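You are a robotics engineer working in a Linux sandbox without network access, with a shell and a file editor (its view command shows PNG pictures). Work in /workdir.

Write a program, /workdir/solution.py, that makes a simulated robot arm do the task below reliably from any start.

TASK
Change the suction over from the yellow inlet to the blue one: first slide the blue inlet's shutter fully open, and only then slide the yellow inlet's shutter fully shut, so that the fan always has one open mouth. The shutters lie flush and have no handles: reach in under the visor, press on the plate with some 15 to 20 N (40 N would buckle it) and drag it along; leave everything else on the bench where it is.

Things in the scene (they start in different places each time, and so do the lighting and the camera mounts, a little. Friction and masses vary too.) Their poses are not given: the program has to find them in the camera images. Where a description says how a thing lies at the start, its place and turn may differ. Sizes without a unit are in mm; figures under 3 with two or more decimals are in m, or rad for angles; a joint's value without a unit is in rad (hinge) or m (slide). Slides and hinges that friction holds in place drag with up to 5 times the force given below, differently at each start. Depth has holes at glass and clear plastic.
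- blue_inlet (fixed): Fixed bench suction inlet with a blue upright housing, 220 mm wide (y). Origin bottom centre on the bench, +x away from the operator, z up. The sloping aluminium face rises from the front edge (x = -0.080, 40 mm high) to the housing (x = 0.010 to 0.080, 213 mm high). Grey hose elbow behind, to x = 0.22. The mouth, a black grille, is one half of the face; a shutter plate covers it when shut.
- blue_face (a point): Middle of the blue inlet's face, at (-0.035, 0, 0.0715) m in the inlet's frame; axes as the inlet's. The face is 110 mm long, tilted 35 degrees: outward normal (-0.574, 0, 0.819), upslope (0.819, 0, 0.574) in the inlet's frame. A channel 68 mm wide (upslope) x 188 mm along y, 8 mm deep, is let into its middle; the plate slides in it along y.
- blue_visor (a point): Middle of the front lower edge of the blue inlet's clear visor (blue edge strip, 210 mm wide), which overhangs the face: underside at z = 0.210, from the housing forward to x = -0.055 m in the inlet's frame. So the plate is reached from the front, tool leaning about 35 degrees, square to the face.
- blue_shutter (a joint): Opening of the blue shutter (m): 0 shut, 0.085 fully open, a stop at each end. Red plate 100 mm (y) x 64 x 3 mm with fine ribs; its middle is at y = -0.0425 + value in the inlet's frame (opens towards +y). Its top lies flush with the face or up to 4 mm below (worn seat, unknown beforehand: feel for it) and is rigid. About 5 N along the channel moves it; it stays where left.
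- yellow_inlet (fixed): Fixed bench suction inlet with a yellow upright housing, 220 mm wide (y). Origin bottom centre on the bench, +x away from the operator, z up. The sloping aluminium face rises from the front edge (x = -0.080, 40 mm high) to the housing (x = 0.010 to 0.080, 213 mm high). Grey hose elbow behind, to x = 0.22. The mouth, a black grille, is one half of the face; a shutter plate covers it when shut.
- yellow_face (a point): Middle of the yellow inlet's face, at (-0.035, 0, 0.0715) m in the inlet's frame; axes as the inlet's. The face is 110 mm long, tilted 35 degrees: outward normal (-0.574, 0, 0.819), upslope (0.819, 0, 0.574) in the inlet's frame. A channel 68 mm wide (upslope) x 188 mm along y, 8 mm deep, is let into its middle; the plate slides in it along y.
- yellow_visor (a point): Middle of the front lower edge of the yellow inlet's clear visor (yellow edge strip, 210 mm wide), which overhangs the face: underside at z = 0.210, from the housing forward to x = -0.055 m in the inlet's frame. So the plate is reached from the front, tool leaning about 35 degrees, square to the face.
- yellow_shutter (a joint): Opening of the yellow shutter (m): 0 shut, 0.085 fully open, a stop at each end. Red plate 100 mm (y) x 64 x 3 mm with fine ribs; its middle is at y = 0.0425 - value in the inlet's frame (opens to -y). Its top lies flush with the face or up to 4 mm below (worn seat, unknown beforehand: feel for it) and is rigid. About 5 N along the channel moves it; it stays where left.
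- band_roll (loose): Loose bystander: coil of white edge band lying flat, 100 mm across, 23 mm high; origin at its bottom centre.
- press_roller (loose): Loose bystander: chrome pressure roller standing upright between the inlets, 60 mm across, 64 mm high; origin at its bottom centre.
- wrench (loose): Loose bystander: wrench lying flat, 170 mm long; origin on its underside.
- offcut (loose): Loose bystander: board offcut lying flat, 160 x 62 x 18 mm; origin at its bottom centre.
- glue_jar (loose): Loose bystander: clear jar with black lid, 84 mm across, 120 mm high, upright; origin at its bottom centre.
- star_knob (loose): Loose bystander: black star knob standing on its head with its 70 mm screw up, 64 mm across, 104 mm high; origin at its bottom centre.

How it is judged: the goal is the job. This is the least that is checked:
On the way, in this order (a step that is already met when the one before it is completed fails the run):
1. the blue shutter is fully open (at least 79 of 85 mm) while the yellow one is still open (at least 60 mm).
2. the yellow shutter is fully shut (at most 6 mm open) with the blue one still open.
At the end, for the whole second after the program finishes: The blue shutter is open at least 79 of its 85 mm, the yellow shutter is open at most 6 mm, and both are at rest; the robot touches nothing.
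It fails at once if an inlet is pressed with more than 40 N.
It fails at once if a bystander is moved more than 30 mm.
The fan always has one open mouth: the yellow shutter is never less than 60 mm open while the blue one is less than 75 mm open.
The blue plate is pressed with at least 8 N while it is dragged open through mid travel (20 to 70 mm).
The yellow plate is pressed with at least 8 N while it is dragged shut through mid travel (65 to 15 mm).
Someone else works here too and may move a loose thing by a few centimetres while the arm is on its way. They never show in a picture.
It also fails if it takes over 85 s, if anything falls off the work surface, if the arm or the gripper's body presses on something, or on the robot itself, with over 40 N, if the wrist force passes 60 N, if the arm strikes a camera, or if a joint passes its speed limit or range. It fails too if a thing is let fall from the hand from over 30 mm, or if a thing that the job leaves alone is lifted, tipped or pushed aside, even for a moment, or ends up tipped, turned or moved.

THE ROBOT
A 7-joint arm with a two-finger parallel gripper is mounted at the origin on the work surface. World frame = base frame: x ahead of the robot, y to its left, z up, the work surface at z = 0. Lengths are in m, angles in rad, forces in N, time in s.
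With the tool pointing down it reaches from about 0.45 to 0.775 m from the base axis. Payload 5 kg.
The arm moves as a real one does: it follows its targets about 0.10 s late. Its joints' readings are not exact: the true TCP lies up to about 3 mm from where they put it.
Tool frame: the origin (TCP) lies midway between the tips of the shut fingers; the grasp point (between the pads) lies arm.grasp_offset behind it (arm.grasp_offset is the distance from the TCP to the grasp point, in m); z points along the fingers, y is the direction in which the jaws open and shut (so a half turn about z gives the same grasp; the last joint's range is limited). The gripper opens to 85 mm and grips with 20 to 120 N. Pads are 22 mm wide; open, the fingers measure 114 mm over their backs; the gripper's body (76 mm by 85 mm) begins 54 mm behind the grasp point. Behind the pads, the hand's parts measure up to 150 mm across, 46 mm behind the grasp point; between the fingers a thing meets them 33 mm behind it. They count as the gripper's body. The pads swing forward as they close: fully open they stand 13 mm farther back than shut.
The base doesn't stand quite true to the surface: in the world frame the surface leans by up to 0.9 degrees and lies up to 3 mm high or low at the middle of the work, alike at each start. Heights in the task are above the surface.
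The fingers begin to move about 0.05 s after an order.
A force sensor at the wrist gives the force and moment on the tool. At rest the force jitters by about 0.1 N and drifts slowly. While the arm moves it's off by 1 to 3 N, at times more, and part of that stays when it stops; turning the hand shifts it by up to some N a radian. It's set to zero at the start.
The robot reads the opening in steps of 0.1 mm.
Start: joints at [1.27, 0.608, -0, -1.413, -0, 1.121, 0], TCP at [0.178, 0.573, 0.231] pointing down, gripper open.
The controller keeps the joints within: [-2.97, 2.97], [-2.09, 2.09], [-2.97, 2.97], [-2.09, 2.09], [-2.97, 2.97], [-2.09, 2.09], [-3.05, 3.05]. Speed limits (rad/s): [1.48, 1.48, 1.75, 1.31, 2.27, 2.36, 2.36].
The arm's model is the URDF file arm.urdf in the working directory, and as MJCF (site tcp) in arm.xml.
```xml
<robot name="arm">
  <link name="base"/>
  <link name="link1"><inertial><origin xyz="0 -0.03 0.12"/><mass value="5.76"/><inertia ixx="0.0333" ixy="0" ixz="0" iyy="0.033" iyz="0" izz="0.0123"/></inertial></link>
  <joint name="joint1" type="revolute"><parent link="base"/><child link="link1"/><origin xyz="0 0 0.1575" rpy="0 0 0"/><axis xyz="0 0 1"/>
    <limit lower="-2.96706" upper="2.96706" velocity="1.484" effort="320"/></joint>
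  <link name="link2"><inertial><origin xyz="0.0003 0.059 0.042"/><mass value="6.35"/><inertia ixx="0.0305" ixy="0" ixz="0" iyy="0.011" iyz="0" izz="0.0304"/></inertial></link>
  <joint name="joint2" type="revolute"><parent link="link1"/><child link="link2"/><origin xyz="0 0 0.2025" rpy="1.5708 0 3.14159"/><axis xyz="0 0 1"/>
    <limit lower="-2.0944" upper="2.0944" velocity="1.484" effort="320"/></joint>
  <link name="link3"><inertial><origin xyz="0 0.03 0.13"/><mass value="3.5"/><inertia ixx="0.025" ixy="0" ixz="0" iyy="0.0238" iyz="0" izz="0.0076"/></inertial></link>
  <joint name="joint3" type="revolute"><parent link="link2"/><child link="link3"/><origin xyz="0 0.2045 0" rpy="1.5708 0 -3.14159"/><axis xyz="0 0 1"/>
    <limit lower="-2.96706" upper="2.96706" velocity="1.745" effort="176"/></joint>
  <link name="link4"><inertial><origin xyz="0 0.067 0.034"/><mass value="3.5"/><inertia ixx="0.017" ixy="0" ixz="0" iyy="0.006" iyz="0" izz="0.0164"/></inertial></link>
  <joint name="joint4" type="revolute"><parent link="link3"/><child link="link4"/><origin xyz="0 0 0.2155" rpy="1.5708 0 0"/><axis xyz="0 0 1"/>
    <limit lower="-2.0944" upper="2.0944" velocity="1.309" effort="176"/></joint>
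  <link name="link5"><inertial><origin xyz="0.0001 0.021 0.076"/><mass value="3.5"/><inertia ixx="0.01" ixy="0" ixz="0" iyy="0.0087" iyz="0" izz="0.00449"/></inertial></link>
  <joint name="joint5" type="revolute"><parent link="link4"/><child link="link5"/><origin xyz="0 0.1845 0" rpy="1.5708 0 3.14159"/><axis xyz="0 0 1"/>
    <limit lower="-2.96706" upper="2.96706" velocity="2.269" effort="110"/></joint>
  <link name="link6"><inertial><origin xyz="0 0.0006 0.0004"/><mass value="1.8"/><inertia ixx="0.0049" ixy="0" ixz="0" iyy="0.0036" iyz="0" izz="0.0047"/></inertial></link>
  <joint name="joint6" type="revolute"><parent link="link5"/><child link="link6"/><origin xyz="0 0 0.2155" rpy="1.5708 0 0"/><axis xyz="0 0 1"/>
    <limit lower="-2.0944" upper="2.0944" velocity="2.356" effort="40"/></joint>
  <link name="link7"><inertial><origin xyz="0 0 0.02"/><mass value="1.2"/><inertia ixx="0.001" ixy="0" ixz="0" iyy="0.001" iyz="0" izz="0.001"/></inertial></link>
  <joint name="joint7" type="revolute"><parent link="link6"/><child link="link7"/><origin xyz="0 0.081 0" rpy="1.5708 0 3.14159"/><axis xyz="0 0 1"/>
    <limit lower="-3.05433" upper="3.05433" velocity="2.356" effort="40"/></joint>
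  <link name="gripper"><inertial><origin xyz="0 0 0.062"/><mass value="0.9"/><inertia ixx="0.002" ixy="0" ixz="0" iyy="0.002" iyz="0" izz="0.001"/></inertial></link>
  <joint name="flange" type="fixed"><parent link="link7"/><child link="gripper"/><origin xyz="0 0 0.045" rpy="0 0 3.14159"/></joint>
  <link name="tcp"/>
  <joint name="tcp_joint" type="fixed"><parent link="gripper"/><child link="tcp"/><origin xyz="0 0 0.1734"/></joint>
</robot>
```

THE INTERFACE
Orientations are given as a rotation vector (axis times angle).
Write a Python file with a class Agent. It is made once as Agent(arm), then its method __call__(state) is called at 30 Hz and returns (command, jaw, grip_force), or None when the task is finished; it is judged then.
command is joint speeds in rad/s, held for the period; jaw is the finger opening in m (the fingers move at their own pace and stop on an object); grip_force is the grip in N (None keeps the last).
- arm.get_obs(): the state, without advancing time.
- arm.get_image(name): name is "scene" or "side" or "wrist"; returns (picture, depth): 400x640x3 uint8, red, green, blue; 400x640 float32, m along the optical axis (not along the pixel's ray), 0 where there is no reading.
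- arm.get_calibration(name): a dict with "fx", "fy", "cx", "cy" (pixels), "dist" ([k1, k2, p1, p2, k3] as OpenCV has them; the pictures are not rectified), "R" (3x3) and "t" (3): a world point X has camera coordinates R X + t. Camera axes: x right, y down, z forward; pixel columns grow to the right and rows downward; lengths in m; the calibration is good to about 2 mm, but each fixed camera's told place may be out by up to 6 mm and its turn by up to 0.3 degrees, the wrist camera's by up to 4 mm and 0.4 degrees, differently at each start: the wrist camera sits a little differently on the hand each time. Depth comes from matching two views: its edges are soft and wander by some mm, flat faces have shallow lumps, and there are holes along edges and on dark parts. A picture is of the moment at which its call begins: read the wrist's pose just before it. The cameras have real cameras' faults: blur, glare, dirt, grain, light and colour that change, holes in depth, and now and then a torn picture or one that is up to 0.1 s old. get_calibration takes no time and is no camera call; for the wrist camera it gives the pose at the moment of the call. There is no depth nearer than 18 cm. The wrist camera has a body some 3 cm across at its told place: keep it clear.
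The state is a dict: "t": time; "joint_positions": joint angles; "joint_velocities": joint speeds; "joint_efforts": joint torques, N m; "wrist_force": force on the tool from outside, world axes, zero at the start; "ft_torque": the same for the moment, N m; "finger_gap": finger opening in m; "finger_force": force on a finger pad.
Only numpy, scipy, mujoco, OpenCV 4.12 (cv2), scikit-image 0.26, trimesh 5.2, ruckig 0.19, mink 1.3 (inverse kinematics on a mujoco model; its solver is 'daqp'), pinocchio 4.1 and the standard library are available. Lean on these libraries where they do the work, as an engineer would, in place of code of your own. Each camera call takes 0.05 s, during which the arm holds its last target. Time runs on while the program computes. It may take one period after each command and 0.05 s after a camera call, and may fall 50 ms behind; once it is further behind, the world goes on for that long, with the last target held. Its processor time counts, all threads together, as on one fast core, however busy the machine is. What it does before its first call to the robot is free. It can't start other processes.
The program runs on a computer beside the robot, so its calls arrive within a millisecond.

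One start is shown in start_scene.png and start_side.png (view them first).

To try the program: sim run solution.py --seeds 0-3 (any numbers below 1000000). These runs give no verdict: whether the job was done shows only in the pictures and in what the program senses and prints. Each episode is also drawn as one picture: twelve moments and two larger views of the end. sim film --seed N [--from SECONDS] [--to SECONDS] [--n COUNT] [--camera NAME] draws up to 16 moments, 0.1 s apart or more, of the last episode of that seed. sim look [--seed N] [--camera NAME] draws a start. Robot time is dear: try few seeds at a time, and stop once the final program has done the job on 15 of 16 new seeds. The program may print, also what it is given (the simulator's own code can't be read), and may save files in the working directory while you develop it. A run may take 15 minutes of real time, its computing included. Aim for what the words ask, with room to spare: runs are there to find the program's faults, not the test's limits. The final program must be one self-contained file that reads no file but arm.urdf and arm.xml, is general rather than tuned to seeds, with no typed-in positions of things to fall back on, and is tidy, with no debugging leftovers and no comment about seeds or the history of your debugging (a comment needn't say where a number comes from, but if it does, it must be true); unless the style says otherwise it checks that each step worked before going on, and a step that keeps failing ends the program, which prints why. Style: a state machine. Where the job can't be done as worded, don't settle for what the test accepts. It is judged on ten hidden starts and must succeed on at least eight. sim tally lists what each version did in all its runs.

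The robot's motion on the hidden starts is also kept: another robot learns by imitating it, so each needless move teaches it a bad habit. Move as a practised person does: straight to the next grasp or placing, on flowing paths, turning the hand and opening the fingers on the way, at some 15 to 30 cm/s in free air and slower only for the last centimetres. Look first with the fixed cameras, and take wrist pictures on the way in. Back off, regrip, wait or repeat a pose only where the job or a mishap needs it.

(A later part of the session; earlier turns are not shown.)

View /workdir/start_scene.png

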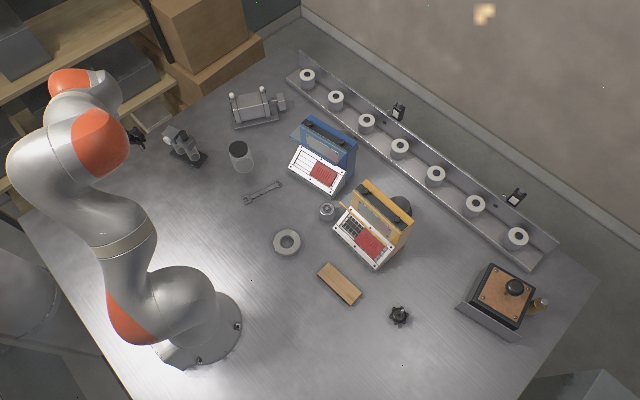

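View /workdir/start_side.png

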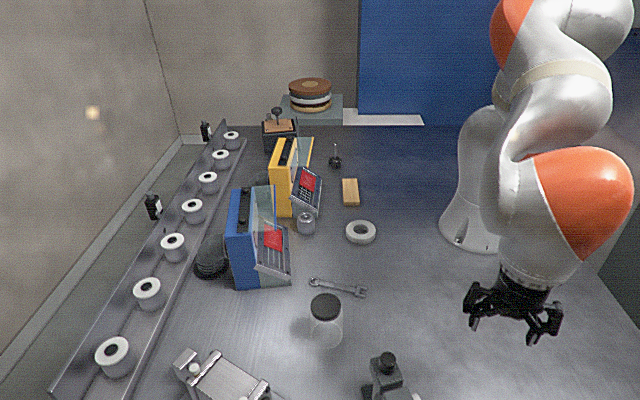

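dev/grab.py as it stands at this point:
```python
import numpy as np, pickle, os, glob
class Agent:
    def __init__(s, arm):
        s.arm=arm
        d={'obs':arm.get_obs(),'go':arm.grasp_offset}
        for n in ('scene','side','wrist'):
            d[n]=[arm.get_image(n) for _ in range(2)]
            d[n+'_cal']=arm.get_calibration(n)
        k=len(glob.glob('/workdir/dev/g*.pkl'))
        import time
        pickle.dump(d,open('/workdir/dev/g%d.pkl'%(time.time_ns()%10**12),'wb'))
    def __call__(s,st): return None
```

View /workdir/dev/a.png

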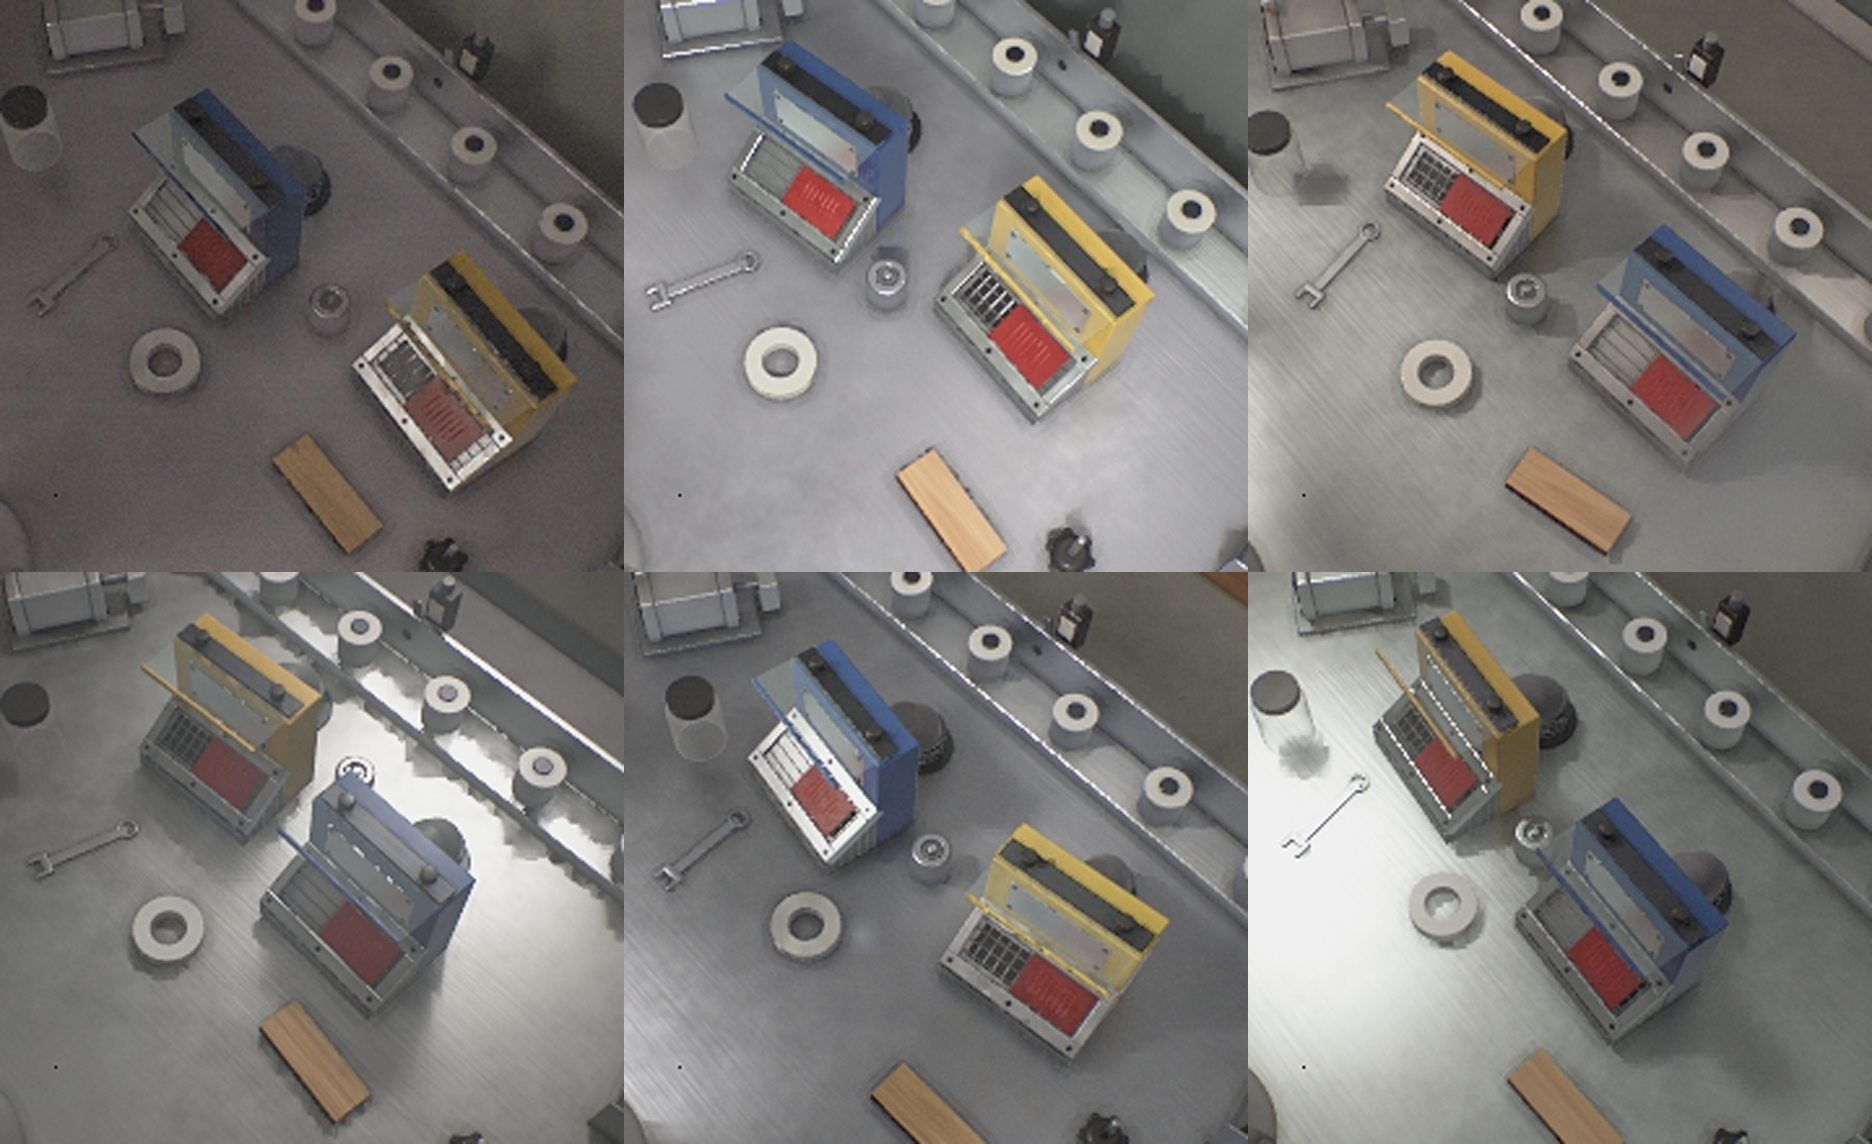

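```bash
cd /workdir; cat > solution.py <<'E'
"""Change the suction over: drag the blue shutter open, then the yellow one shut.

The fixed cameras find both inlets and the wrist camera refines each on the way in.
The shut fingertips are scooped in under the visor, feel for the plate, press on it and
drag it to its stop.  The wrist camera rides beside the hand, clear of the visor, where it
sees the plate's leading edge and so can confirm the result.

A hand pose is [x, y, z, yaw, lean, side]: the TCP and the tool's turn about the vertical,
its forward lean and its sideways lean.  At zero angles the tool points down, its x along +y.
"""
import os
from dataclasses import dataclass, replace

import cv2
import mink
import mujoco
import numpy as np
from scipy.interpolate import BSpline
from scipy.optimize import least_squares
from scipy.spatial.transform import Rotation

DT = 1 / 30

# The inlet, in its own frame.
TILT = np.radians(35)
FACE = np.array([-0.035, 0.0, 0.0715])
NORMAL = np.array([-np.sin(TILT), 0.0, np.cos(TILT)])
UPSLOPE = np.array([np.cos(TILT), 0.0, np.sin(TILT)])
ALONG = np.array([0.0, 1.0, 0.0])          # both plates are to be dragged this way
PROFILE = np.array([[-0.08, -0.05], [-0.08, 0.04], [0.01, 0.103],
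                    [0.01, 0.213], [0.08, 0.213], [0.08, -0.05]])
HALF_WIDTH = 0.11
HOUSING_X = 0.045
PLATE_HALF = 0.05
PLATE_END = 0.0425                         # the plate's middle travels from -this to +this
KEEP_OUT = [((-0.060, -0.11, 0.207), (0.08, 0.11, 0.225)),     # visor
            ((0.010, -0.11, 0.000), (0.08, 0.11, 0.240))]      # housing

# The arm and the shut hand.
TOOL_DOWN = Rotation.from_matrix([[0, 1, 0], [1, 0, 0], [0, 0, -1]])
SHOULDER = np.array([0.0, 0.0, 0.36])
WRIST = np.array([0.0, 0.0, -0.2994])
MIN_REACH = 0.432                          # shoulder to wrist, with room before the elbow's limit
JOINT_RANGE = np.array([2.97, 2.09, 2.97, 2.09, 2.97, 2.09, 3.05])
JOINT_SPEED = 0.8 * np.array([1.48, 1.48, 1.75, 1.31, 2.27, 2.36, 2.36])
TIP_HALF = np.array([0.011, 0.008])
HAND = np.array([                          # covering spheres in the tool frame: centre, radius
    [0, 0, -0.020, 0.020],
    [0, 0.030, -0.062, 0.025], [0, -0.030, -0.062, 0.025],
    [0, 0.044, -0.086, 0.022], [0, -0.044, -0.086, 0.022],
    [0, 0, -0.105, 0.045], [0, 0, -0.130, 0.045], [0, 0, -0.155, 0.045],
    [0, 0, -0.195, 0.055], [0, 0, -0.240, 0.060], [0, 0, -0.299, 0.080],
    [0.069, -0.014, -0.143, 0.028]])
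CLEARANCE = 0.018
CRUISE_HEIGHT = 0.165                      # of the fingertips: above the tallest loose thing

# Motion and contact.
CRUISE_SPEED = 0.28
ACCELERATION = 0.6
TURN_RADIUS = 0.2                          # metres of path that a radian of turning counts as
TOUCH_SPEED = 0.010
DRAG_SPEED = 0.06
STANDOFF = 0.007                           # feeling for the plate begins this far off the face
PRESS_BELOW = 0.008                        # the fingers press this far downslope of the plate's middle
PRESS_BEHIND = 0.010                       # and this far behind it
PRESS_FORCE = 17.5
GRIP_FORCE = 40.0


class Failure(Exception):
    """A step cannot be done; the message says why."""


@dataclass(frozen=True)
class Inlet:
    name: str
    origin: np.ndarray
    axes: np.ndarray
    plate: float = -PLATE_END              # y of the plate's middle

    def local(self, points):
        return (points - self.origin) @ self.axes

    def world(self, points):
        return points @ self.axes.T + self.origin

    def moved(self, shift, turn):
        return replace(self, origin=self.origin + shift,
                       axes=self.axes @ Rotation.from_rotvec([0, 0, turn]).as_matrix())

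    @property
    def yaw(self):
        return np.arctan2(self.axes[1, 0], self.axes[0, 0])

    def press_point(self, plate, height=0.0):
        return self.world(FACE + (plate - PRESS_BEHIND) * ALONG - PRESS_BELOW * UPSLOPE
                          + height * NORMAL)


# ------------------------------------------------------------------------------- seeing

class View:
    """One picture with its depth and calibration."""

    def __init__(self, arm, camera):
        calibration = arm.get_calibration(camera)
        self.picture, self.depth = arm.get_image(camera)
        self.rotation, self.shift = np.array(calibration["R"]), np.array(calibration["t"])
        self.distortion = np.array(calibration["dist"], float)
        self.lens = np.array([[calibration["fx"], 0, calibration["cx"]],
                              [0, calibration["fy"], calibration["cy"]], [0, 0, 1]])

    def cloud(self, stride):
        """World points and their colours."""
        rows, columns = (stride * i for i in np.nonzero(self.depth[::stride, ::stride] > 0))
        if not len(rows):
            return np.empty((0, 3)), np.empty((0, 3))
        pixels = np.stack([columns, rows], -1).astype(float)[:, None]
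        rays = cv2.undistortPoints(pixels, self.lens, self.distortion)[:, 0]
        points = np.c_[rays, np.ones(len(rays))] * self.depth[rows, columns, None]
        return (points - self.shift) @ self.rotation, self.picture[rows, columns].astype(float)

    def colours_at(self, grid):
        """The picture resampled on a grid of world points; black outside the picture."""
        pixels, _ = cv2.projectPoints(grid.reshape(-1, 3), cv2.Rodrigues(self.rotation)[0],
                                      self.shift, self.lens, self.distortion)
        pixels = pixels.reshape(*grid.shape[:2], 2).astype(np.float32)
        return cv2.remap(cv2.blur(self.picture, (3, 3)), pixels, None, cv2.INTER_LINEAR).astype(float)


def surface_distance(points):
    """Signed distance of points, in an inlet's frame, from its outside."""
    edges = np.roll(PROFILE, -1, 0) - PROFILE
    dx, dz = points[:, :1] - PROFILE[:, 0], points[:, 2:] - PROFILE[:, 1]
    share = np.clip((dx * edges[:, 0] + dz * edges[:, 1]) / (edges ** 2).sum(1), 0, 1)
    across = np.sqrt(((dx - share * edges[:, 0]) ** 2 + (dz - share * edges[:, 1]) ** 2).min(1))
    below_face = (points - FACE) @ NORMAL < 0
    in_housing = (points[:, 0] > PROFILE[3, 0]) & (points[:, 2] < PROFILE[3, 1])
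    across[(abs(points[:, 0]) < PROFILE[4, 0]) & (below_face | in_housing) & (points[:, 2] < PROFILE[3, 1])] *= -1
    along = abs(points[:, 1]) - HALF_WIDTH
    return np.minimum(np.maximum(across, along), 0) + np.hypot(np.maximum(across, 0), np.maximum(along, 0))


def fit_inlet(inlet, points, gates, count):
    """Fit the inlet's shape, and the bench round it, to a cloud.  Returns it and the share that fits."""
    def misfit(step, sample):
        local = inlet.moved(step[:3], step[3]).local(sample)
        return np.minimum(surface_distance(local), local[:, 2])

    local = inlet.local(points)
    near = (abs(local[:, 0] + 0.02) < 0.10) & (abs(local[:, 1]) < HALF_WIDTH + 0.025) & (local[:, 2] < 0.235)
    points = points[near]
    points = points[::len(points) // count + 1]
    if len(points) < 150:
        return inlet, 0.0
    for gate in gates:
        local = inlet.local(points)
        in_channel = ((abs((local - FACE) @ UPSLOPE) < 0.037) & (abs(local[:, 1]) < 0.097)
                      & (abs((local - FACE) @ NORMAL) < 0.02))
        sample = points[(abs(misfit(np.zeros(4), points)) < gate) & ~in_channel]
        if len(sample) < 50:
            return inlet, 0.0
        step = least_squares(misfit, np.zeros(4), args=(sample,), loss="soft_l1", f_scale=0.0015,
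                             x_scale=[0.01, 0.01, 0.01, 0.1], ftol=1e-3, max_nfev=8).x
        inlet = inlet.moved(step[:3], step[3])
    return inlet, np.mean(abs(misfit(np.zeros(4), points)) < 0.008)


def fit_bench(points):
    """Coefficients of the bench plane z = a x + b y + c."""
    terms = np.c_[points[:, :2], np.ones(len(points))]
    plane = np.zeros(3)
    for gate in (0.03, 0.012, 0.006, 0.004):
        flat = abs(points[:, 2] - terms @ plane) < gate
        if flat.sum() < 200:
            raise Failure("the bench is not to be seen")
        plane = np.linalg.lstsq(terms[flat], points[flat, 2], rcond=None)[0]
    return plane


def housing_tops(points):
    """Middle and yaw of each patch that has the height and the size of a housing's top."""
    cell = 0.005
    tops = points[(points[:, 2] > 0.198) & (points[:, 2] < 0.24), :2]
    corner = points[:, :2].min(0) - 0.05
    mask = np.zeros(((points[:, :2].max(0) + 0.05 - corner) / cell).astype(int)[::-1], np.uint8)
    mask[tuple(((tops - corner) / cell).astype(int).T[::-1])] = 1
    mask = cv2.morphologyEx(mask, cv2.MORPH_CLOSE, np.ones((3, 3)))
    mask = cv2.morphologyEx(mask, cv2.MORPH_OPEN, np.ones((7, 7)))
    for outline in cv2.findContours(mask, cv2.RETR_EXTERNAL, cv2.CHAIN_APPROX_SIMPLE)[0]:
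        middle, size, angle = cv2.minAreaRect(outline)
        if 0.16 < max(size) * cell < 0.27 and min(size) * cell < 0.12:
            yaw = np.radians(angle + (90 if size[0] > size[1] else 0))
            yield corner + cell * (np.array(middle) + 0.5), np.arctan(np.tan(yaw))


def find_inlets(views):
    """The blue and the yellow inlet: found by shape, told apart by colour."""
    clouds, colours, planes = [], [], []
    for view in views:
        points, colour = view.cloud(stride=1)
        inside = ((points[:, 0] > 0.25) & (points[:, 0] < 0.92) & (abs(points[:, 1]) < 0.55)
                  & (abs(points[:, 2] - 0.11) < 0.15))
        points = points[inside]
        planes.append(fit_bench(points[::9]))
        points[:, 2] -= points[:, :2] @ planes[-1][:2] + planes[-1][2]
        clouds.append(points)
        colours.append(colour[inside])
    points, colours, plane = np.vstack(clouds), np.vstack(colours), np.mean(planes, 0)
    level = Rotation.from_rotvec([plane[1], -plane[0], 0]).as_matrix()

    found = []
    for middle, yaw in housing_tops(points):
        inlet = Inlet("", np.r_[middle, 0], np.eye(3)).moved(0, yaw)
        inlet, fitting = fit_inlet(inlet.moved(-HOUSING_X * inlet.axes[:, 0], 0), points, (0.025, 0.012), 2500)
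        local = inlet.local(points)
        housing = (abs(local[:, 0] - HOUSING_X) < 0.045) & (abs(local[:, 1]) < 0.12) & (local[:, 2] > 0.12)
        if fitting > 0.7:
            red, _, blue = colours[housing].mean(0)
            origin = inlet.origin + [0, 0, inlet.origin[:2] @ plane[:2] + plane[2]]
            found.append(((blue - red) / (blue + red), replace(inlet, origin=origin, axes=level @ inlet.axes)))
    found.sort(key=lambda entry: entry[0])
    if len(found) < 2 or found[-1][0] - found[0][0] < 0.1:
        raise Failure("the fixed cameras do not show a blue and a yellow inlet")
    return [replace(found[-1][1], name="blue"), replace(found[0][1], name="yellow")]


def plate_position(view, inlet):
    """The y of the plate's middle, from its leading edge; None if that edge is not seen."""
    along = np.arange(-0.11, 0.125, 0.001)
    across = np.linspace(-0.024, 0.024, 13)
    grid = FACE - 0.002 * NORMAL + along[None, :, None] * ALONG + across[:, None, None] * UPSLOPE
    colour = view.colours_at(inlet.world(grid))
    redness = np.median((colour[..., 0] - colour[..., 1]) / (colour[..., 0] + colour[..., 1] + 20), axis=0)
    window = 10
    drop = np.convolve(redness, np.r_[-np.ones(window), np.ones(window)] / window, "valid")
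    edge = np.argmax(drop) + window
    if drop.max() < 0.06 or not colour[:, edge + 3].any(1).all():
        return None
    return along[edge] - 0.0005 - PLATE_HALF


# ----------------------------------------------------------------------------- planning

def attitude(poses):
    return Rotation.from_euler("ZYX", poses[..., 3:] * [1, -1, 1]) * TOOL_DOWN


def shortfalls(poses, inlets):
    """By how much each pose lacks reach (first column) and clearance (one column per sphere)."""
    axes = attitude(poses).as_matrix()
    reach = np.linalg.norm(poses[:, :3] + axes @ WRIST - SHOULDER, axis=1)
    centres = poses[:, None, :3] + HAND[:, :3] @ axes.transpose(0, 2, 1)
    distance = np.full(centres.shape[:2], np.inf)
    for inlet in inlets:
        local = inlet.local(centres)
        for low, high in KEEP_OUT:
            outside = np.maximum(low - local, local - high)
            distance = np.minimum(distance, np.linalg.norm(np.maximum(outside, 0), axis=2)
                                  + np.minimum(outside.max(2), 0))
    return np.maximum(np.c_[MIN_REACH - reach, CLEARANCE + HAND[:, 3] - distance], 0)


def working_angles(inlet, inlets):
    """The tool's angles for the drag: square to the face, or as near to that as the elbow allows."""
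    leans, sides = np.meshgrid(np.radians(np.arange(35, 27, -1)), np.radians(np.arange(-30, 31, 2)))
    angles = np.c_[np.full(leans.size, inlet.yaw), leans.ravel(), sides.ravel()]
    cost = (2 * (angles[:, 1] - TILT)) ** 2 + angles[:, 2] ** 2
    for plate in (-PLATE_END, PLATE_END):
        for height in (0.0, 2 * STANDOFF):
            poses = np.c_[np.tile(inlet.press_point(plate, height), (len(angles), 1)), angles]
            cost += 100 * shortfalls(poses, inlets).sum(1)
    return angles[np.argmin(cost)]


def hover_pose(inlet, plate, angles):
    """The pose in which the lowest corner of the fingertips is STANDOFF above the press point."""
    corner = TIP_HALF @ abs(np.sin([angles[2], angles[1] - TILT]))
    return np.r_[inlet.press_point(plate, STANDOFF + corner), angles]


def gate_pose(inlet, hover):
    """A pose in front of the visor, from which the hand scoops down to the hover pose."""
    return hover + np.r_[inlet.axes @ [-0.085, 0, 0.075], 0, -0.3, 0]


def plan_path(waypoints, leaving, arriving, inlets):
    """Poses along a short, smooth path that keeps within reach and clear of everything.

    The waypoints between the first and the last are only a first guess.  `leaving` and
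    `arriving` are the inlets at the path's ends (or None): it meets these along the normal.
    """
    count, degree = 10, 3
    knots = np.r_[[0] * degree, np.linspace(0, 1, count - degree + 1), [1] * degree]
    spline = BSpline(knots, np.eye(count), degree)
    samples = np.linspace(0, 1, 70)
    basis = spline(samples)
    scale = np.r_[1, 1, 1, [TURN_RADIUS] * 3]

    waypoints = np.array(waypoints)
    control = np.array([np.interp(np.linspace(0, 1, count), np.linspace(0, 1, len(waypoints)), column)
                        for column in waypoints.T]).T
    free = np.ones(count, bool)
    free[[0, -1]] = False
    for inlet, end, beside in ((leaving, 0, 1), (arriving, -1, -2)):
        if inlet:
            control[beside] = control[end] + np.r_[inlet.axes @ (0.008 * NORMAL), 0, 0, 0]
            free[beside] = False
    ends = waypoints[[0, -1]]

    def penalties(poses):
        away = np.linalg.norm(poses[:, None, :2] - ends[:, :2], axis=2)
        floor = np.minimum((ends[:, 2] + 0.6 * away).min(1), CRUISE_HEIGHT)
        lack = np.c_[shortfalls(poses, inlets), np.maximum(floor - poses[:, 2], 0)]
        return 40 * np.linalg.norm(lack, axis=1)

    effort = np.vstack([0.3 * spline(samples, 1), 0.05 * spline(samples, 2)])
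    effort = np.kron(np.linalg.qr(effort)[1], np.diag(scale)) / 3
    columns = np.repeat(free, 6)

    def filled(values):
        control[free] = values.reshape(-1, 6)
        return control

    def residuals(values):
        return np.r_[penalties(basis @ filled(values)), effort @ control.ravel()]

    def jacobian(values):
        nudged = basis @ filled(values) + np.vstack([np.zeros(6), 1e-5 * np.eye(6)])[:, None]
        values = penalties(nudged.reshape(-1, 6)).reshape(7, -1)
        slopes = ((values[1:] - values[0]) / 1e-5).T
        return np.vstack([(basis[:, :, None] * slopes[:, None]).reshape(len(basis), -1), effort])[:, columns]

    best = least_squares(residuals, control[free].ravel(), jacobian, ftol=2e-3, max_nfev=30,
                         x_scale=np.tile(0.02 / scale, free.sum()))
    poses = spline(np.linspace(0, 1, 200)) @ filled(best.x)
    if shortfalls(poses, inlets).max() > 0.010:
        raise Failure("there is no clear way in under the visor")
    return poses


class Path:
    """Follows planned poses, easing off at the start and in at the end."""

    def __init__(self, poses, final_speed):
        self.poses, self.final_speed = poses, final_speed
        steps = np.diff(poses, axis=0) * np.r_[1, 1, 1, [TURN_RADIUS] * 3]
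        self.marks = np.r_[0, np.cumsum(np.linalg.norm(steps, axis=1))]
        self.done = self.speed = 0.0

    @property
    def remaining(self):
        return self.marks[-1] - self.done

    def shift_start(self, pose):
        """Bend the beginning of the path so that it starts at the pose."""
        self.poses = self.poses + np.outer(1 - smoothstep(self.marks / min(0.25, self.marks[-1])),
                                           pose - self.poses[0])

    def shift_end(self, pose):
        """Bend the rest of the path so that it ends at the pose."""
        self.poses = self.poses + np.outer(smoothstep((self.marks - self.done) / (0.7 * self.remaining)),
                                           pose - self.poses[-1])

    def advance(self):
        self.speed = min(self.speed + ACCELERATION * DT, CRUISE_SPEED, self.final_speed + 3.0 * self.remaining)
        self.done = min(self.done + self.speed * DT, self.marks[-1])
        return np.array([np.interp(self.done, self.marks, column) for column in self.poses.T])


def smoothstep(share):
    share = np.clip(share, 0, 1)
    return share * share * (3 - 2 * share)


class Kinematics:
    """Turns hand poses into joint speeds, keeping its own copy of the joint targets."""

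    def __init__(self):
        model = mujoco.MjModel.from_xml_path("arm.xml")
        self.target = mink.Configuration(model)
        self.hand = mink.FrameTask("tcp", "site", position_cost=1.0, orientation_cost=0.3)
        self.posture = mink.PostureTask(model, cost=[0, 0, 0.003, 0, 0.003, 0, 0], gain=0.03)
        self.posture.set_target(np.zeros(7))
        self.limits = [mink.ConfigurationLimit(model, min_distance_from_limits=0.015),
                       mink.VelocityLimit(model, {f"joint{i + 1}": v for i, v in enumerate(JOINT_SPEED)})]

    def reset(self, joints):
        self.target.update(np.array(joints))
        frame = self.target.get_transform_frame_to_world("tcp", "site")
        angles = (Rotation.from_matrix(frame.rotation().as_matrix()) * TOOL_DOWN.inv()).as_euler("ZYX")
        return np.r_[frame.translation(), angles * [1, -1, 1]]

    def speeds_to(self, pose):
        self.hand.set_target(mink.SE3.from_rotation_and_translation(
            mink.SO3.from_matrix(attitude(pose).as_matrix()), pose[:3]))
        speeds = mink.solve_ik(self.target, [self.hand, self.posture], DT, "daqp",
                               damping=1e-5, limits=self.limits)
        self.target.integrate_inplace(speeds, DT)
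        return speeds
#AGENT
E
cat > dev/off.py <<'E'
import sys,pickle,glob,time;sys.path.insert(0,'.')
from solution import *
np.set_printoptions(precision=3,suppress=True,linewidth=170)
class A:
    def __init__(s,d):s.d=d
    def get_calibration(s,n):return s.d[n+'_cal']
    def get_image(s,n):return s.d[n][0]
Q0=[1.27, 0.608, -0, -1.413, -0, 1.121, 0]
def sim(inl,verbose=True):
    K=Kinematics();p=K.reset(Q0);t=time.process_time()
    an=[working_angles(i,inl) for i in inl]
    h0=[hover_pose(i,i.plate,a) for i,a in zip(inl,an)];h1=[hover_pose(i,PLATE_END,a) for i,a in zip(inl,an)]
    g0=[gate_pose(i,h) for i,h in zip(inl,h0)];g1=[gate_pose(i,h) for i,h in zip(inl,h1)]
    def via(a,b):
        m=(a+b)/2;m[:2]*=.42/np.linalg.norm(m[:2]);m[2]=.24;m[4]=0;return m
    P=[plan_path([p,via(p,g0[0]),g0[0],h0[0]],None,inl[0],inl),np.linspace(h0[0],h1[0],50),plan_path([h1[0],g1[0],via(g1[0],g0[1]),g0[1],h0[1]],inl[0],inl[1],inl),np.linspace(h0[1],h1[1],50)]
    t=time.process_time()-t
    Q=[];V=[];E=[];T=[]
    for pp in P:
        pa=Path(pp,.01)
        while pa.remaining>0:
            x=pa.advance();V.append(K.speeds_to(x));Q.append(K.target.q.copy());E.append(np.linalg.norm(K.hand.compute_error(K.target)[:3]));T.append(x)
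    Q=np.array(Q);V=np.array(V)
    if verbose:print('  t %.2f'%t,'ang',np.degrees(an)[:,1:].ravel().round(),'short',np.array([shortfalls(pp,inl).max() for pp in P]),'len',np.array([np.linalg.norm(np.diff(pp[:,:3],axis=0),axis=1).sum() for pp in P[::2]]),'err %.4f'%max(E),'v',(abs(V)/JOINT_SPEED).max(0).round(2),'q',abs(Q).max(0).round(2),len(Q))
    return P,Q,V,E,an
if __name__=='__main__':
  for f in sorted(glob.glob('dev/g*.pkl')):
    a=A(pickle.load(open(f,'rb')));t=time.process_time()
    vs=[View(a,'scene'),View(a,'side')];inl=find_inlets(vs)
    print('%.2f'%(time.process_time()-t),[(i.origin,round(i.yaw,3),plate_position(vs[0],i),plate_position(vs[1],i)) and (np.r_[i.origin,i.yaw,plate_position(vs[0],i) or 9,plate_position(vs[1],i) or 9]) for i in inl])
    try:sim(inl)
    except Failure as e:print(e)
E
OMP_NUM_THREADS=1 OPENBLAS_NUM_THREADS=1 python3 dev/off.py
```

```text
0.13 [array([ 0.638,  0.234,  0.004, -0.195, -0.03 , -0.027]), array([ 0.641, -0.167, -0.001,  0.051, -0.041, -0.024])]
  t 0.19 ang [ 35. -26.  35. -26.] short [0.001 0.    0.005 0.   ] len [0.587 0.703] err 0.0004 v [0.46 0.83 0.7  0.64 0.23 0.88 0.43] q [1.27 1.06 0.78 2.04 0.64 1.15 1.11] 278
0.11 [array([ 0.651,  0.178,  0.004, -0.212, -0.033, -0.028]), array([ 0.621, -0.22 , -0.   , -0.381, -0.04 , -0.029])]
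  t 0.17 ang [ 35. -26.  35. -26.] short [0.001 0.    0.002 0.   ] len [0.634 0.553] err 0.0001 v [0.45 0.57 0.3  0.7  0.2  0.44 0.32] q [1.27 1.06 0.93 2.03 0.78 1.14 0.43] 264
0.11 [array([ 0.629, -0.186,  0.003,  0.135, -0.042, -0.039]), array([ 0.6  ,  0.221,  0.005, -0.003,  9.   , -0.033])]
  t 0.18 ang [ 35.  26.  35. -26.] short [0.003 0.    0.003 0.   ] len [0.955 0.445] err 0.0312 v [1.   0.96 0.96 0.8  0.68 0.4  1.  ] q [1.27 1.02 0.7  2.06 1.14 1.12 3.04] 295
0.11 [array([ 0.669, -0.195, -0.001,  0.16 , -0.037, -0.03 ]), array([ 0.683,  0.221,  0.002, -0.053, -0.031, -0.035])]
  t 0.16 ang [ 35. -26.  35. -26.] short [0.002 0.    0.005 0.   ] len [0.99 0.56] err 0.0003 v [0.72 0.72 0.52 0.5  0.31 0.79 0.48] q [1.27 1.11 0.84 2.04 0.59 1.12 1.54] 304
0.11 [array([ 0.555, -0.167, -0.001, -0.079, -0.029, -0.023]), array([ 0.634,  0.154,  0.001, -0.163, -0.036, -0.034])]
  t 0.19 ang [ 35.  28.  35. -26.] short [0.003 0.    0.004 0.   ] len [0.893 0.461] err 0.0168 v [1.   0.93 0.88 0.77 0.75 0.48 1.  ] q [1.41 0.97 0.82 2.04 1.19 1.12 3.04] 296
0.11 [array([ 0.662,  0.177,  0.002, -0.107, -0.03 , -0.032]), array([ 0.633, -0.238, -0.003, -0.261, -0.038, -0.032])]
  t 0.19 ang [ 35. -26.  35. -26.] short [0.002 0.    0.002 0.   ] len [0.652 0.601] err 0.0002 v [0.41 0.89 0.51 0.55 0.23 0.67 0.33] q [1.27 1.05 0.95 2.04 0.74 1.13 0.67] 272
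0.11 [array([ 0.593,  0.16 ,  0.005, -0.019, -0.04 , -0.035]), array([ 0.674, -0.25 ,  0.002, -0.097, -0.025, -0.026])]
  t 0.18 ang [ 35. -26.  35. -26.] short [0.002 0.    0.003 0.   ] len [0.626 0.608] err 0.0002 v [0.57 0.79 0.47 0.46 0.36 0.68 0.46] q [1.27 1.01 0.91 2.03 0.95 1.12 0.96] 271
0.12 [array([ 0.615,  0.213,  0.005,  0.181, -0.037, -0.036]), array([ 0.699, -0.156,  0.002, -0.025, -0.028, -0.031])]
  t 0.15 ang [ 35. -26.  35. -26.] short [0.002 0.    0.003 0.   ] len [0.629 0.563] err 0.0002 v [0.56 0.77 0.65 0.47 0.43 0.61 0.58] q [1.33 1.01 0.89 2.03 0.98 1.13 0.9 ] 266
0.11 [array([ 0.69 , -0.193, -0.003,  0.011, -0.034, -0.017]), array([ 0.682,  0.206,  0.002,  0.119, -0.029, -0.024])]
  t 0.16 ang [ 35. -26.  35. -26.] short [0.002 0.    0.002 0.   ] len [0.985 0.411] err 0.0004 v [0.62 0.9  0.72 0.49 0.33 0.74 0.29] q [1.27 1.1  0.96 2.03 0.65 1.12 1.1 ] 286
0.12 [array([ 0.627, -0.143,  0.001, -0.041, -0.039, -0.029]), array([ 0.68 ,  0.177,  0.004,  0.055, -0.035, -0.029])]
  t 0.24 ang [ 35. -26.  35. -26.] short [0.006 0.    0.005 0.   ] len [0.93  0.505] err 0.0004 v [0.62 0.88 0.8  0.44 0.33 0.78 0.63] q [1.27 1.05 0.89 2.04 0.75 1.12 1.17] 295
0.12 [array([ 0.637,  0.186,  0.007, -0.135, -0.035, -0.023]), array([ 0.654, -0.227,  0.002,  0.154, -0.043, -0.024])]
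  t 0.16 ang [ 35. -26.  35. -26.] short [0.002 0.    0.003 0.   ] len [0.624 0.633] err 0.0002 v [0.73 0.58 0.25 0.68 0.24 0.74 0.45] q [1.27 0.99 0.56 2.04 0.74 1.14 1.58] 273
0.11 [array([ 0.602, -0.155,  0.001, -0.061, -0.028, -0.023]), array([ 0.624,  0.223,  0.004, -0.122, -0.03 , -0.03 ])]
  t 0.18 ang [ 35.  26.  35. -26.] short [0.002 0.    0.003 0.   ] len [0.907 0.45 ] err 0.0193 v [1.   1.   0.94 0.68 0.73 0.4  1.  ] q [1.28 0.97 0.84 2.04 1.16 1.12 3.04] 293
0.12 [array([ 0.594, -0.181,  0.004, -0.007, -0.042, -0.026]), array([ 0.651,  0.236,  0.006, -0.103, -0.039, -0.027])]
  t 0.19 ang [ 35.  26.  35. -26.] short [0.002 0.    0.003 0.   ] len [0.926 0.463] err 0.0227 v [1.   0.99 0.91 0.66 0.73 0.4  1.  ] q [1.31 1.   0.81 2.04 1.16 1.12 3.04] 295
0.11 [array([ 0.596,  0.189,  0.003, -0.129, -0.035, -0.033]), array([ 0.639, -0.193,  0.   , -0.289, -0.035, -0.027])]
  t 0.21 ang [ 35. -26.  35.  26.] short [0.002 0.    0.004 0.   ] len [0.597 0.587] err 0.0103 v [1.   0.82 0.99 0.74 0.72 0.49 1.  ] q [1.27 0.98 0.77 2.03 1.14 1.13 3.04] 269
0.13 [array([ 0.674, -0.224, -0.002,  0.137, -0.027, -0.032]), array([ 0.632,  0.15 ,  0.003,  0.109, -0.027, -0.033])]
  t 0.16 ang [ 35. -26.  35. -26.] short [0.002 0.    0.003 0.   ] len [1.015 0.503] err 0.0003 v [0.7  0.79 0.43 0.48 0.27 0.82 0.55] q [1.27 1.02 0.91 2.04 0.57 1.12 1.59] 303
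0.11 [array([ 0.64 , -0.28 , -0.   , -0.033, -0.027, -0.028]), array([ 0.598,  0.212,  0.005,  0.22 , -0.024, -0.033])]
  t 0.20 ang [ 35. -26.  35. -26.] short [0.002 0.    0.004 0.   ] len [1.037 0.575] err 0.0003 v [0.58 0.79 0.6  0.49 0.34 0.77 0.51] q [1.35 1.01 0.91 2.04 0.59 1.12 1.45] 313
0.13 [array([ 0.644,  0.266,  0.004, -0.196, -0.034, -0.026]), array([ 0.66 , -0.228, -0.002, -0.164, -0.041,  9.   ])]
  t 0.18 ang [ 35. -26.  35. -26.] short [0.002 0.    0.002 0.   ] len [0.571 0.667] err 0.0002 v [0.48 0.68 0.34 0.87 0.23 0.55 0.27] q [1.27 1.15 1.04 2.04 0.85 1.16 0.65] 269
0.13 [array([ 0.611,  0.166,  0.009, -0.127, -0.045, -0.04 ]), array([ 0.602, -0.191,  0.006,  0.065, -0.032, -0.029])]
  t 0.16 ang [ 35. -26.  35.  26.] short [0.001 0.    0.003 0.   ] len [0.622 0.574] err 0.0142 v [1.   0.83 0.98 0.83 0.65 0.33 1.  ] q [1.27 0.98 0.64 2.04 0.92 1.13 3.04] 271
```

```bash
cd /workdir; python3 - <<'E'
s=open('solution.py').read()
s=s.replace("""    [0, 0.030, -0.062, 0.025], [0, -0.030, -0.062, 0.025],
    [0, 0.044, -0.086, 0.022], [0, -0.044, -0.086, 0.022],""","""    [0, 0.030, -0.064, 0.018], [0, -0.030, -0.064, 0.018],
    [0, 0.053, -0.088, 0.012], [0, -0.053, -0.088, 0.012],""")
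s=s.replace("CLEARANCE = 0.018","CLEARANCE = 0.016").replace("(0.0, 2 * STANDOFF)","(0.0, STANDOFF)")
open('solution.py','w').write(s)
E
export OMP_NUM_THREADS=1 OPENBLAS_NUM_THREADS=1; python3 dev/off.py | grep ' t '
cat > dev/one.py <<'E'
from off import *
for k in (4,0):
    a=A(pickle.load(open(sorted(glob.glob('dev/g*.pkl'))[k],'rb')))
    inl=find_inlets([View(a,'scene'),View(a,'side')]);P,Q,V,E,an=sim(inl)
    print(Q[::8].round(2));print(np.vstack([P[0][::15],P[2][::15]]))
E
python3 dev/one.py
```

```text
  t 0.19 ang [35.  0. 35.  0.] short [0.002 0.    0.002 0.   ] len [0.59  0.608] err 0.0024 v [1.   0.76 0.79 0.61 1.   0.52 1.  ] q [1.27 0.88 0.71 2.03 0.71 1.12 2.87] 264
  t 0.19 ang [35.  0. 35.  0.] short [0.002 0.    0.005 0.   ] len [0.65  0.649] err 0.0004 v [0.93 0.81 0.81 0.56 0.32 0.69 0.57] q [1.27 0.86 0.71 2.04 0.6  1.12 1.99] 278
  t 0.19 ang [35.  0. 33. -2.] short [0.002 0.    0.005 0.   ] len [0.954 0.549] err 0.0041 v [1.   0.8  0.84 0.58 0.65 0.6  1.  ] q [1.27 0.84 0.65 2.04 0.96 1.12 3.04] 302
  t 0.13 ang [35.  0. 35.  0.] short [0.002 0.    0.003 0.   ] len [0.989 0.487] err 0.0028 v [1.   0.86 0.8  0.58 1.   0.45 1.  ] q [1.27 0.89 0.62 2.03 0.57 1.12 2.93] 295
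  t 0.19 ang [33. 24. 35.  0.] short [0.003 0.001 0.004 0.   ] len [0.897 0.484] err 0.0082 v [1.   0.85 1.   0.8  1.   0.71 1.  ] q [1.32 0.91 0.85 2.04 1.53 1.12 3.04] 294
  t 0.22 ang [35.  0. 35.  0.] short [0.002 0.    0.002 0.   ] len [0.656 0.596] err 0.0003 v [1.   0.74 0.63 0.53 0.24 0.61 0.59] q [1.27 0.84 0.68 2.03 0.6  1.12 2.07] 270
  t 0.23 ang [ 33. -14.  35.   0.] short [0.004 0.001 0.004 0.   ] len [0.664 0.632] err 0.0031 v [1.   0.82 0.92 0.52 0.77 0.48 1.  ] q [1.27 0.84 0.74 2.04 0.88 1.12 3.02] 278
  t 0.22 ang [34.  0. 35.  0.] short [0.008 0.    0.003 0.   ] len [0.675 0.595] err 0.0070 v [1.   0.59 1.   0.62 1.   0.7  1.  ] q [1.27 0.83 0.74 2.04 1.14 1.12 3.04] 274
  t 0.18 ang [35.  0. 35.  0.] short [0.002 0.    0.002 0.   ] len [0.982 0.409] err 0.0011 v [1.   0.71 0.7  0.57 1.   0.43 1.  ] q [1.27 0.88 0.51 2.03 0.4  1.12 2.39] 284
  t 0.19 ang [34.  2. 35.  0.] short [0.003 0.    0.006 0.   ] len [0.913 0.508] err 0.0034 v [1.   0.68 1.   0.6  0.68 0.75 1.  ] q [1.27 0.8  0.63 2.04 0.88 1.12 3.04] 293
  t 0.18 ang [35.  0. 35.  0.] short [0.002 0.    0.003 0.   ] len [0.633 0.629] err 0.0004 v [1.   0.8  0.72 0.52 0.6  0.64 1.  ] q [1.27 0.89 0.7  2.03 0.66 1.12 3.04] 272
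  t 0.20 ang [33. 12. 35.  0.] short [0.003 0.    0.003 0.   ] len [0.913 0.505] err 0.0051 v [1.   0.85 1.   0.64 0.82 0.65 1.  ] q [1.27 0.83 0.75 2.04 1.34 1.12 3.04] 295
  t 0.20 ang [33.  8. 35.  0.] short [0.003 0.001 0.004 0.   ] len [0.936 0.538] err 0.0050 v [1.   0.84 1.   0.62 0.78 0.67 1.  ] q [1.27 0.84 0.72 2.04 1.14 1.12 3.04] 299
  t 0.20 ang [33. -6. 35.  0.] short [0.003 0.    0.003 0.   ] len [0.623 0.588] err 0.0003 v [1.   0.86 0.79 0.57 0.45 0.67 0.67] q [1.27 0.82 0.7  2.04 0.75 1.12 2.09] 269
  t 0.19 ang [35.  0. 34.  0.] short [0.002 0.    0.009 0.   ] len [1.01  0.565] err 0.0003 v [1.   0.76 0.72 0.56 0.41 0.65 0.81] q [1.27 0.92 0.59 2.04 0.51 1.12 2.85] 307
  t 0.13 ang [ 35.   0.  33. -10.] short [0.002 0.    0.005 0.001] len [1.034 0.595] err 0.0007 v [1.   0.79 0.82 0.58 0.64 0.68 1.  ] q [1.27 0.87 0.65 2.04 0.94 1.12 3.03] 315
  t 0.17 ang [35.  0. 35.  0.] short [0.002 0.    0.003 0.   ] len [0.574 0.705] err 0.0002 v [1.   0.7  0.68 0.6  0.25 0.47 0.57] q [1.27 0.9  0.66 2.03 0.68 1.12 2.18] 274
  t 0.21 ang [33. -4. 35.  4.] short [0.005 0.    0.003 0.   ] len [0.663 0.58 ] err 0.0071 v [1.   0.87 0.92 0.6  0.66 0.51 1.  ] q [1.27 0.83 0.71 2.04 0.85 1.12 3.04] 273
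  t 0.19 ang [33. 24. 35.  0.] short [0.003 0.001 0.004 0.   ] len [0.897 0.484] err 0.0082 v [1.   0.85 1.   0.8  1.   0.71 1.  ] q [1.32 0.91 0.85 2.04 1.53 1.12 3.04] 294
[[ 1.27  0.61  0.   -1.42  0.    1.12 -0.  ]
 [ 1.22  0.55  0.01 -1.52  0.01  1.04 -0.06]
 [ 1.1   0.44  0.03 -1.72  0.06  0.9  -0.24]
 [ 0.91  0.35  0.06 -1.89  0.15  0.8  -0.51]
 [ 0.69  0.31  0.08 -1.98  0.27  0.77 -0.82]
 [ 0.48  0.31  0.09 -2.02  0.35  0.8  -1.12]
 [ 0.29  0.33  0.08 -2.03  0.39  0.84 -1.38]
 [ 0.11  0.34  0.06 -2.03  0.41  0.86 -1.62]
 [-0.08  0.36  0.06 -2.03  0.45  0.85 -1.86]
 [-0.28  0.38  0.07 -2.03  0.53  0.83 -2.14]
 [-0.5   0.42  0.1  -2.03  0.63  0.81 -2.44]
 [-0.73  0.5   0.16 -2.03  0.77  0.77 -2.78]
 [-1.    0.63  0.33 -2.01  0.84  0.66 -3.04]
 [-1.31  0.84  0.66 -1.98  0.63  0.44 -3.04]
 [-1.28  0.88  0.64 -1.93  0.59  0.42 -3.01]
 [-1.25  0.88  0.63 -1.91  0.57  0.42 -2.97]
 [-1.25  0.89  0.63 -1.9   0.55  0.42 -2.96]
 [-1.24  0.89  0.66 -1.93  0.55  0.37 -2.94]
 [-1.23  0.89  0.71 -2.    0.56  0.28 -2.92]
 [-1.22  0.9   0.74 -2.02  0.54  0.23 -2.89]
 [-1.22  0.9   0.76 -2.03  0.52  0.21 -2.86]
 [-1.22  0.9   0.77 -2.04  0.5   0.21 -2.84]
 [-1.28  0.89  0.76 -2.03  0.47  0.38 -2.84]
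 [-1.21  0.7   0.68 -2.03  0.43  0.62 -2.64]
 [-0.96  0.46  0.57 -2.03  0.35  0.74 -2.26]
 [-0.66  0.32  0.48 -2.03  0.2   0.77 -1.82]
 [-0.34  0.31  0.43 -2.03 -0.06  0.68 -1.33]
 [-0.03  0.39  0.3  -2.02 -0.41  0.55 -0.82]
 [ 0.29  0.52  0.07 -2.   -0.78  0.43 -0.32]
 [ 0.6   0.65 -0.27 -2.01 -1.17  0.21  0.18]
 [ 0.87  0.78 -0.64 -2.01 -1.47 -0.06  0.58]
 [ 0.99  0.9  -0.84 -2.03 -1.14 -0.26  0.33]
 [ 0.95  0.89 -0.79 -2.02 -1.06 -0.24  0.24]
 [ 0.92  0.85 -0.69 -1.99 -1.03 -0.13  0.19]
 [ 0.88  0.82 -0.56 -1.93 -0.97 -0.01  0.14]
 [ 0.87  0.82 -0.52 -1.9  -0.9   0.04  0.07]
 [ 0.88  0.82 -0.51 -1.89 -0.83  0.05  0.01]]
[[ 0.178  0.573  0.231 -0.301 -0.    -0.   ]
 [ 0.216  0.495  0.22  -0.25  -0.038  0.085]
 [ 0.256  0.417  0.21  -0.198 -0.079  0.159]
 [ 0.296  0.342  0.201 -0.144 -0.123  0.213]
 [ 0.335  0.269  0.194 -0.097 -0.149  0.254]
 [ 0.369  0.197  0.187 -0.062 -0.14   0.293]
 [ 0.397  0.126  0.181 -0.042 -0.093  0.335]
 [ 0.419  0.056  0.177 -0.036 -0.008  0.383]
 [ 0.436 -0.012  0.173 -0.04   0.106  0.434]
 [ 0.447 -0.075  0.165 -0.054  0.245  0.476]
 [ 0.454 -0.132  0.143 -0.079  0.405  0.497]
 [ 0.463 -0.178  0.111 -0.103  0.546  0.489]
 [ 0.481 -0.206  0.089 -0.098  0.594  0.454]
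 [ 0.501 -0.216  0.078 -0.081  0.578  0.421]
 [ 0.511 -0.132  0.076 -0.079  0.576  0.419]
 [ 0.49  -0.131  0.087 -0.071  0.558  0.489]
 [ 0.462 -0.125  0.106 -0.058  0.485  0.573]
 [ 0.444 -0.108  0.138 -0.054  0.351  0.544]
 [ 0.436 -0.083  0.17  -0.061  0.217  0.454]
 [ 0.432 -0.054  0.192 -0.076  0.13   0.363]
 [ 0.433 -0.023  0.204 -0.098  0.091  0.275]
 [ 0.441  0.009  0.205 -0.122  0.092  0.19 ]
 [ 0.455  0.041  0.196 -0.148  0.128  0.106]
 [ 0.475  0.07   0.178 -0.174  0.202  0.026]
 [ 0.497  0.096  0.148 -0.2    0.323 -0.049]
 [ 0.522  0.113  0.114 -0.213  0.465 -0.092]
 [ 0.553  0.116  0.089 -0.193  0.567 -0.06 ]
 [ 0.578  0.11   0.076 -0.165  0.609 -0.004]]
  t 0.17 ang [35.  0. 35.  0.] short [0.002 0.    0.002 0.   ] len [0.59  0.608] err 0.0024 v [1.   0.76 0.79 0.61 1.   0.52 1.  ] q [1.27 0.88 0.71 2.03 0.71 1.12 2.87] 264
[[ 1.27  0.61 -0.   -1.41 -0.    1.12 -0.  ]
 [ 1.26  0.58 -0.02 -1.46 -0.03  1.09 -0.02]
 [ 1.24  0.53 -0.07 -1.57 -0.11  1.02 -0.05]
 [ 1.21  0.49 -0.12 -1.68 -0.2   0.93 -0.08]
 [ 1.18  0.47 -0.19 -1.78 -0.3   0.83 -0.09]
 [ 1.15  0.47 -0.26 -1.87 -0.42  0.7  -0.09]
 [ 1.14  0.5  -0.36 -1.94 -0.54  0.54 -0.06]
 [ 1.14  0.59 -0.51 -1.99 -0.66  0.35 -0.01]
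 [ 1.16  0.76 -0.68 -2.   -0.71  0.1   0.05]
 [ 1.09  0.83 -0.68 -1.97 -0.67  0.02 -0.  ]
 [ 0.98  0.82 -0.59 -1.93 -0.64  0.05 -0.1 ]
 [ 0.94  0.81 -0.56 -1.92 -0.6   0.06 -0.16]
 [ 0.94  0.82 -0.56 -1.9  -0.56  0.07 -0.2 ]
 [ 0.96  0.84 -0.53 -1.83 -0.51  0.14 -0.21]
 [ 0.97  0.86 -0.51 -1.77 -0.47  0.2  -0.23]
 [ 0.98  0.87 -0.5  -1.74 -0.44  0.22 -0.24]
 [ 0.99  0.88 -0.51 -1.73 -0.42  0.23 -0.26]
 [ 1.05  0.87 -0.56 -1.77 -0.41  0.2  -0.24]
 [ 1.12  0.77 -0.64 -1.93 -0.42  0.14 -0.27]
 [ 0.86  0.54 -0.46 -2.01 -0.39  0.22 -0.55]
 [ 0.55  0.41 -0.28 -2.03 -0.19  0.34 -0.98]
 [ 0.24  0.35 -0.13 -2.03 -0.05  0.41 -1.33]
 [-0.05  0.36 -0.01 -2.03  0.07  0.4  -1.66]
 [-0.37  0.42  0.14 -2.03  0.22  0.3  -2.02]
 [-0.68  0.55  0.35 -2.03  0.49  0.13 -2.49]
 [-1.    0.77  0.62 -2.    0.56 -0.05 -2.82]
 [-0.96  0.82  0.58 -1.92  0.51 -0.03 -2.79]
 [-0.9   0.82  0.52 -1.88  0.49  0.   -2.74]
 [-0.88  0.83  0.5  -1.87  0.45  0.01 -2.7 ]
 [-0.86  0.82  0.5  -1.89  0.43 -0.01 -2.65]
 [-0.79  0.8   0.5  -1.94  0.42 -0.08 -2.57]
 [-0.75  0.79  0.49 -1.97  0.4  -0.1  -2.52]
 [-0.72  0.78  0.48 -1.98  0.38 -0.11 -2.47]]
[[ 0.178  0.573  0.231 -0.301 -0.    -0.   ]
 [ 0.215  0.536  0.225 -0.291  0.071 -0.001]
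 [ 0.252  0.498  0.219 -0.282  0.143 -0.001]
 [ 0.29   0.461  0.212 -0.273  0.214 -0.001]
 [ 0.327  0.423  0.205 -0.263  0.286 -0.001]
 [ 0.365  0.386  0.197 -0.254  0.356 -0.001]
 [ 0.401  0.35   0.188 -0.244  0.425 -0.001]
 [ 0.437  0.315  0.177 -0.235  0.49  -0.002]
 [ 0.471  0.283  0.163 -0.226  0.55  -0.002]
 [ 0.502  0.253  0.145 -0.218  0.602 -0.002]
 [ 0.529  0.228  0.122 -0.21   0.646 -0.002]
 [ 0.551  0.209  0.099 -0.203  0.667 -0.001]
 [ 0.569  0.197  0.086 -0.198  0.646 -0.001]
 [ 0.582  0.191  0.079 -0.195  0.613 -0.   ]
 [ 0.6    0.274  0.077 -0.195  0.611  0.   ]
 [ 0.585  0.272  0.087 -0.19   0.638 -0.001]
 [ 0.564  0.254  0.102 -0.177  0.654 -0.002]
 [ 0.546  0.217  0.129 -0.158  0.594 -0.003]
 [ 0.532  0.167  0.156 -0.135  0.497 -0.002]
 [ 0.523  0.113  0.173 -0.11   0.41  -0.001]
 [ 0.518  0.057  0.182 -0.082  0.354  0.003]
 [ 0.519  0.     0.182 -0.053  0.342  0.01 ]
 [ 0.526 -0.056  0.174 -0.024  0.37   0.019]
 [ 0.537 -0.11   0.158  0.002  0.435  0.026]
 [ 0.548 -0.158  0.131  0.023  0.532  0.025]
 [ 0.561 -0.195  0.102  0.037  0.621  0.016]
 [ 0.58  -0.216  0.083  0.046  0.639  0.006]
 [ 0.597 -0.222  0.074  0.051  0.613  0.   ]]
```

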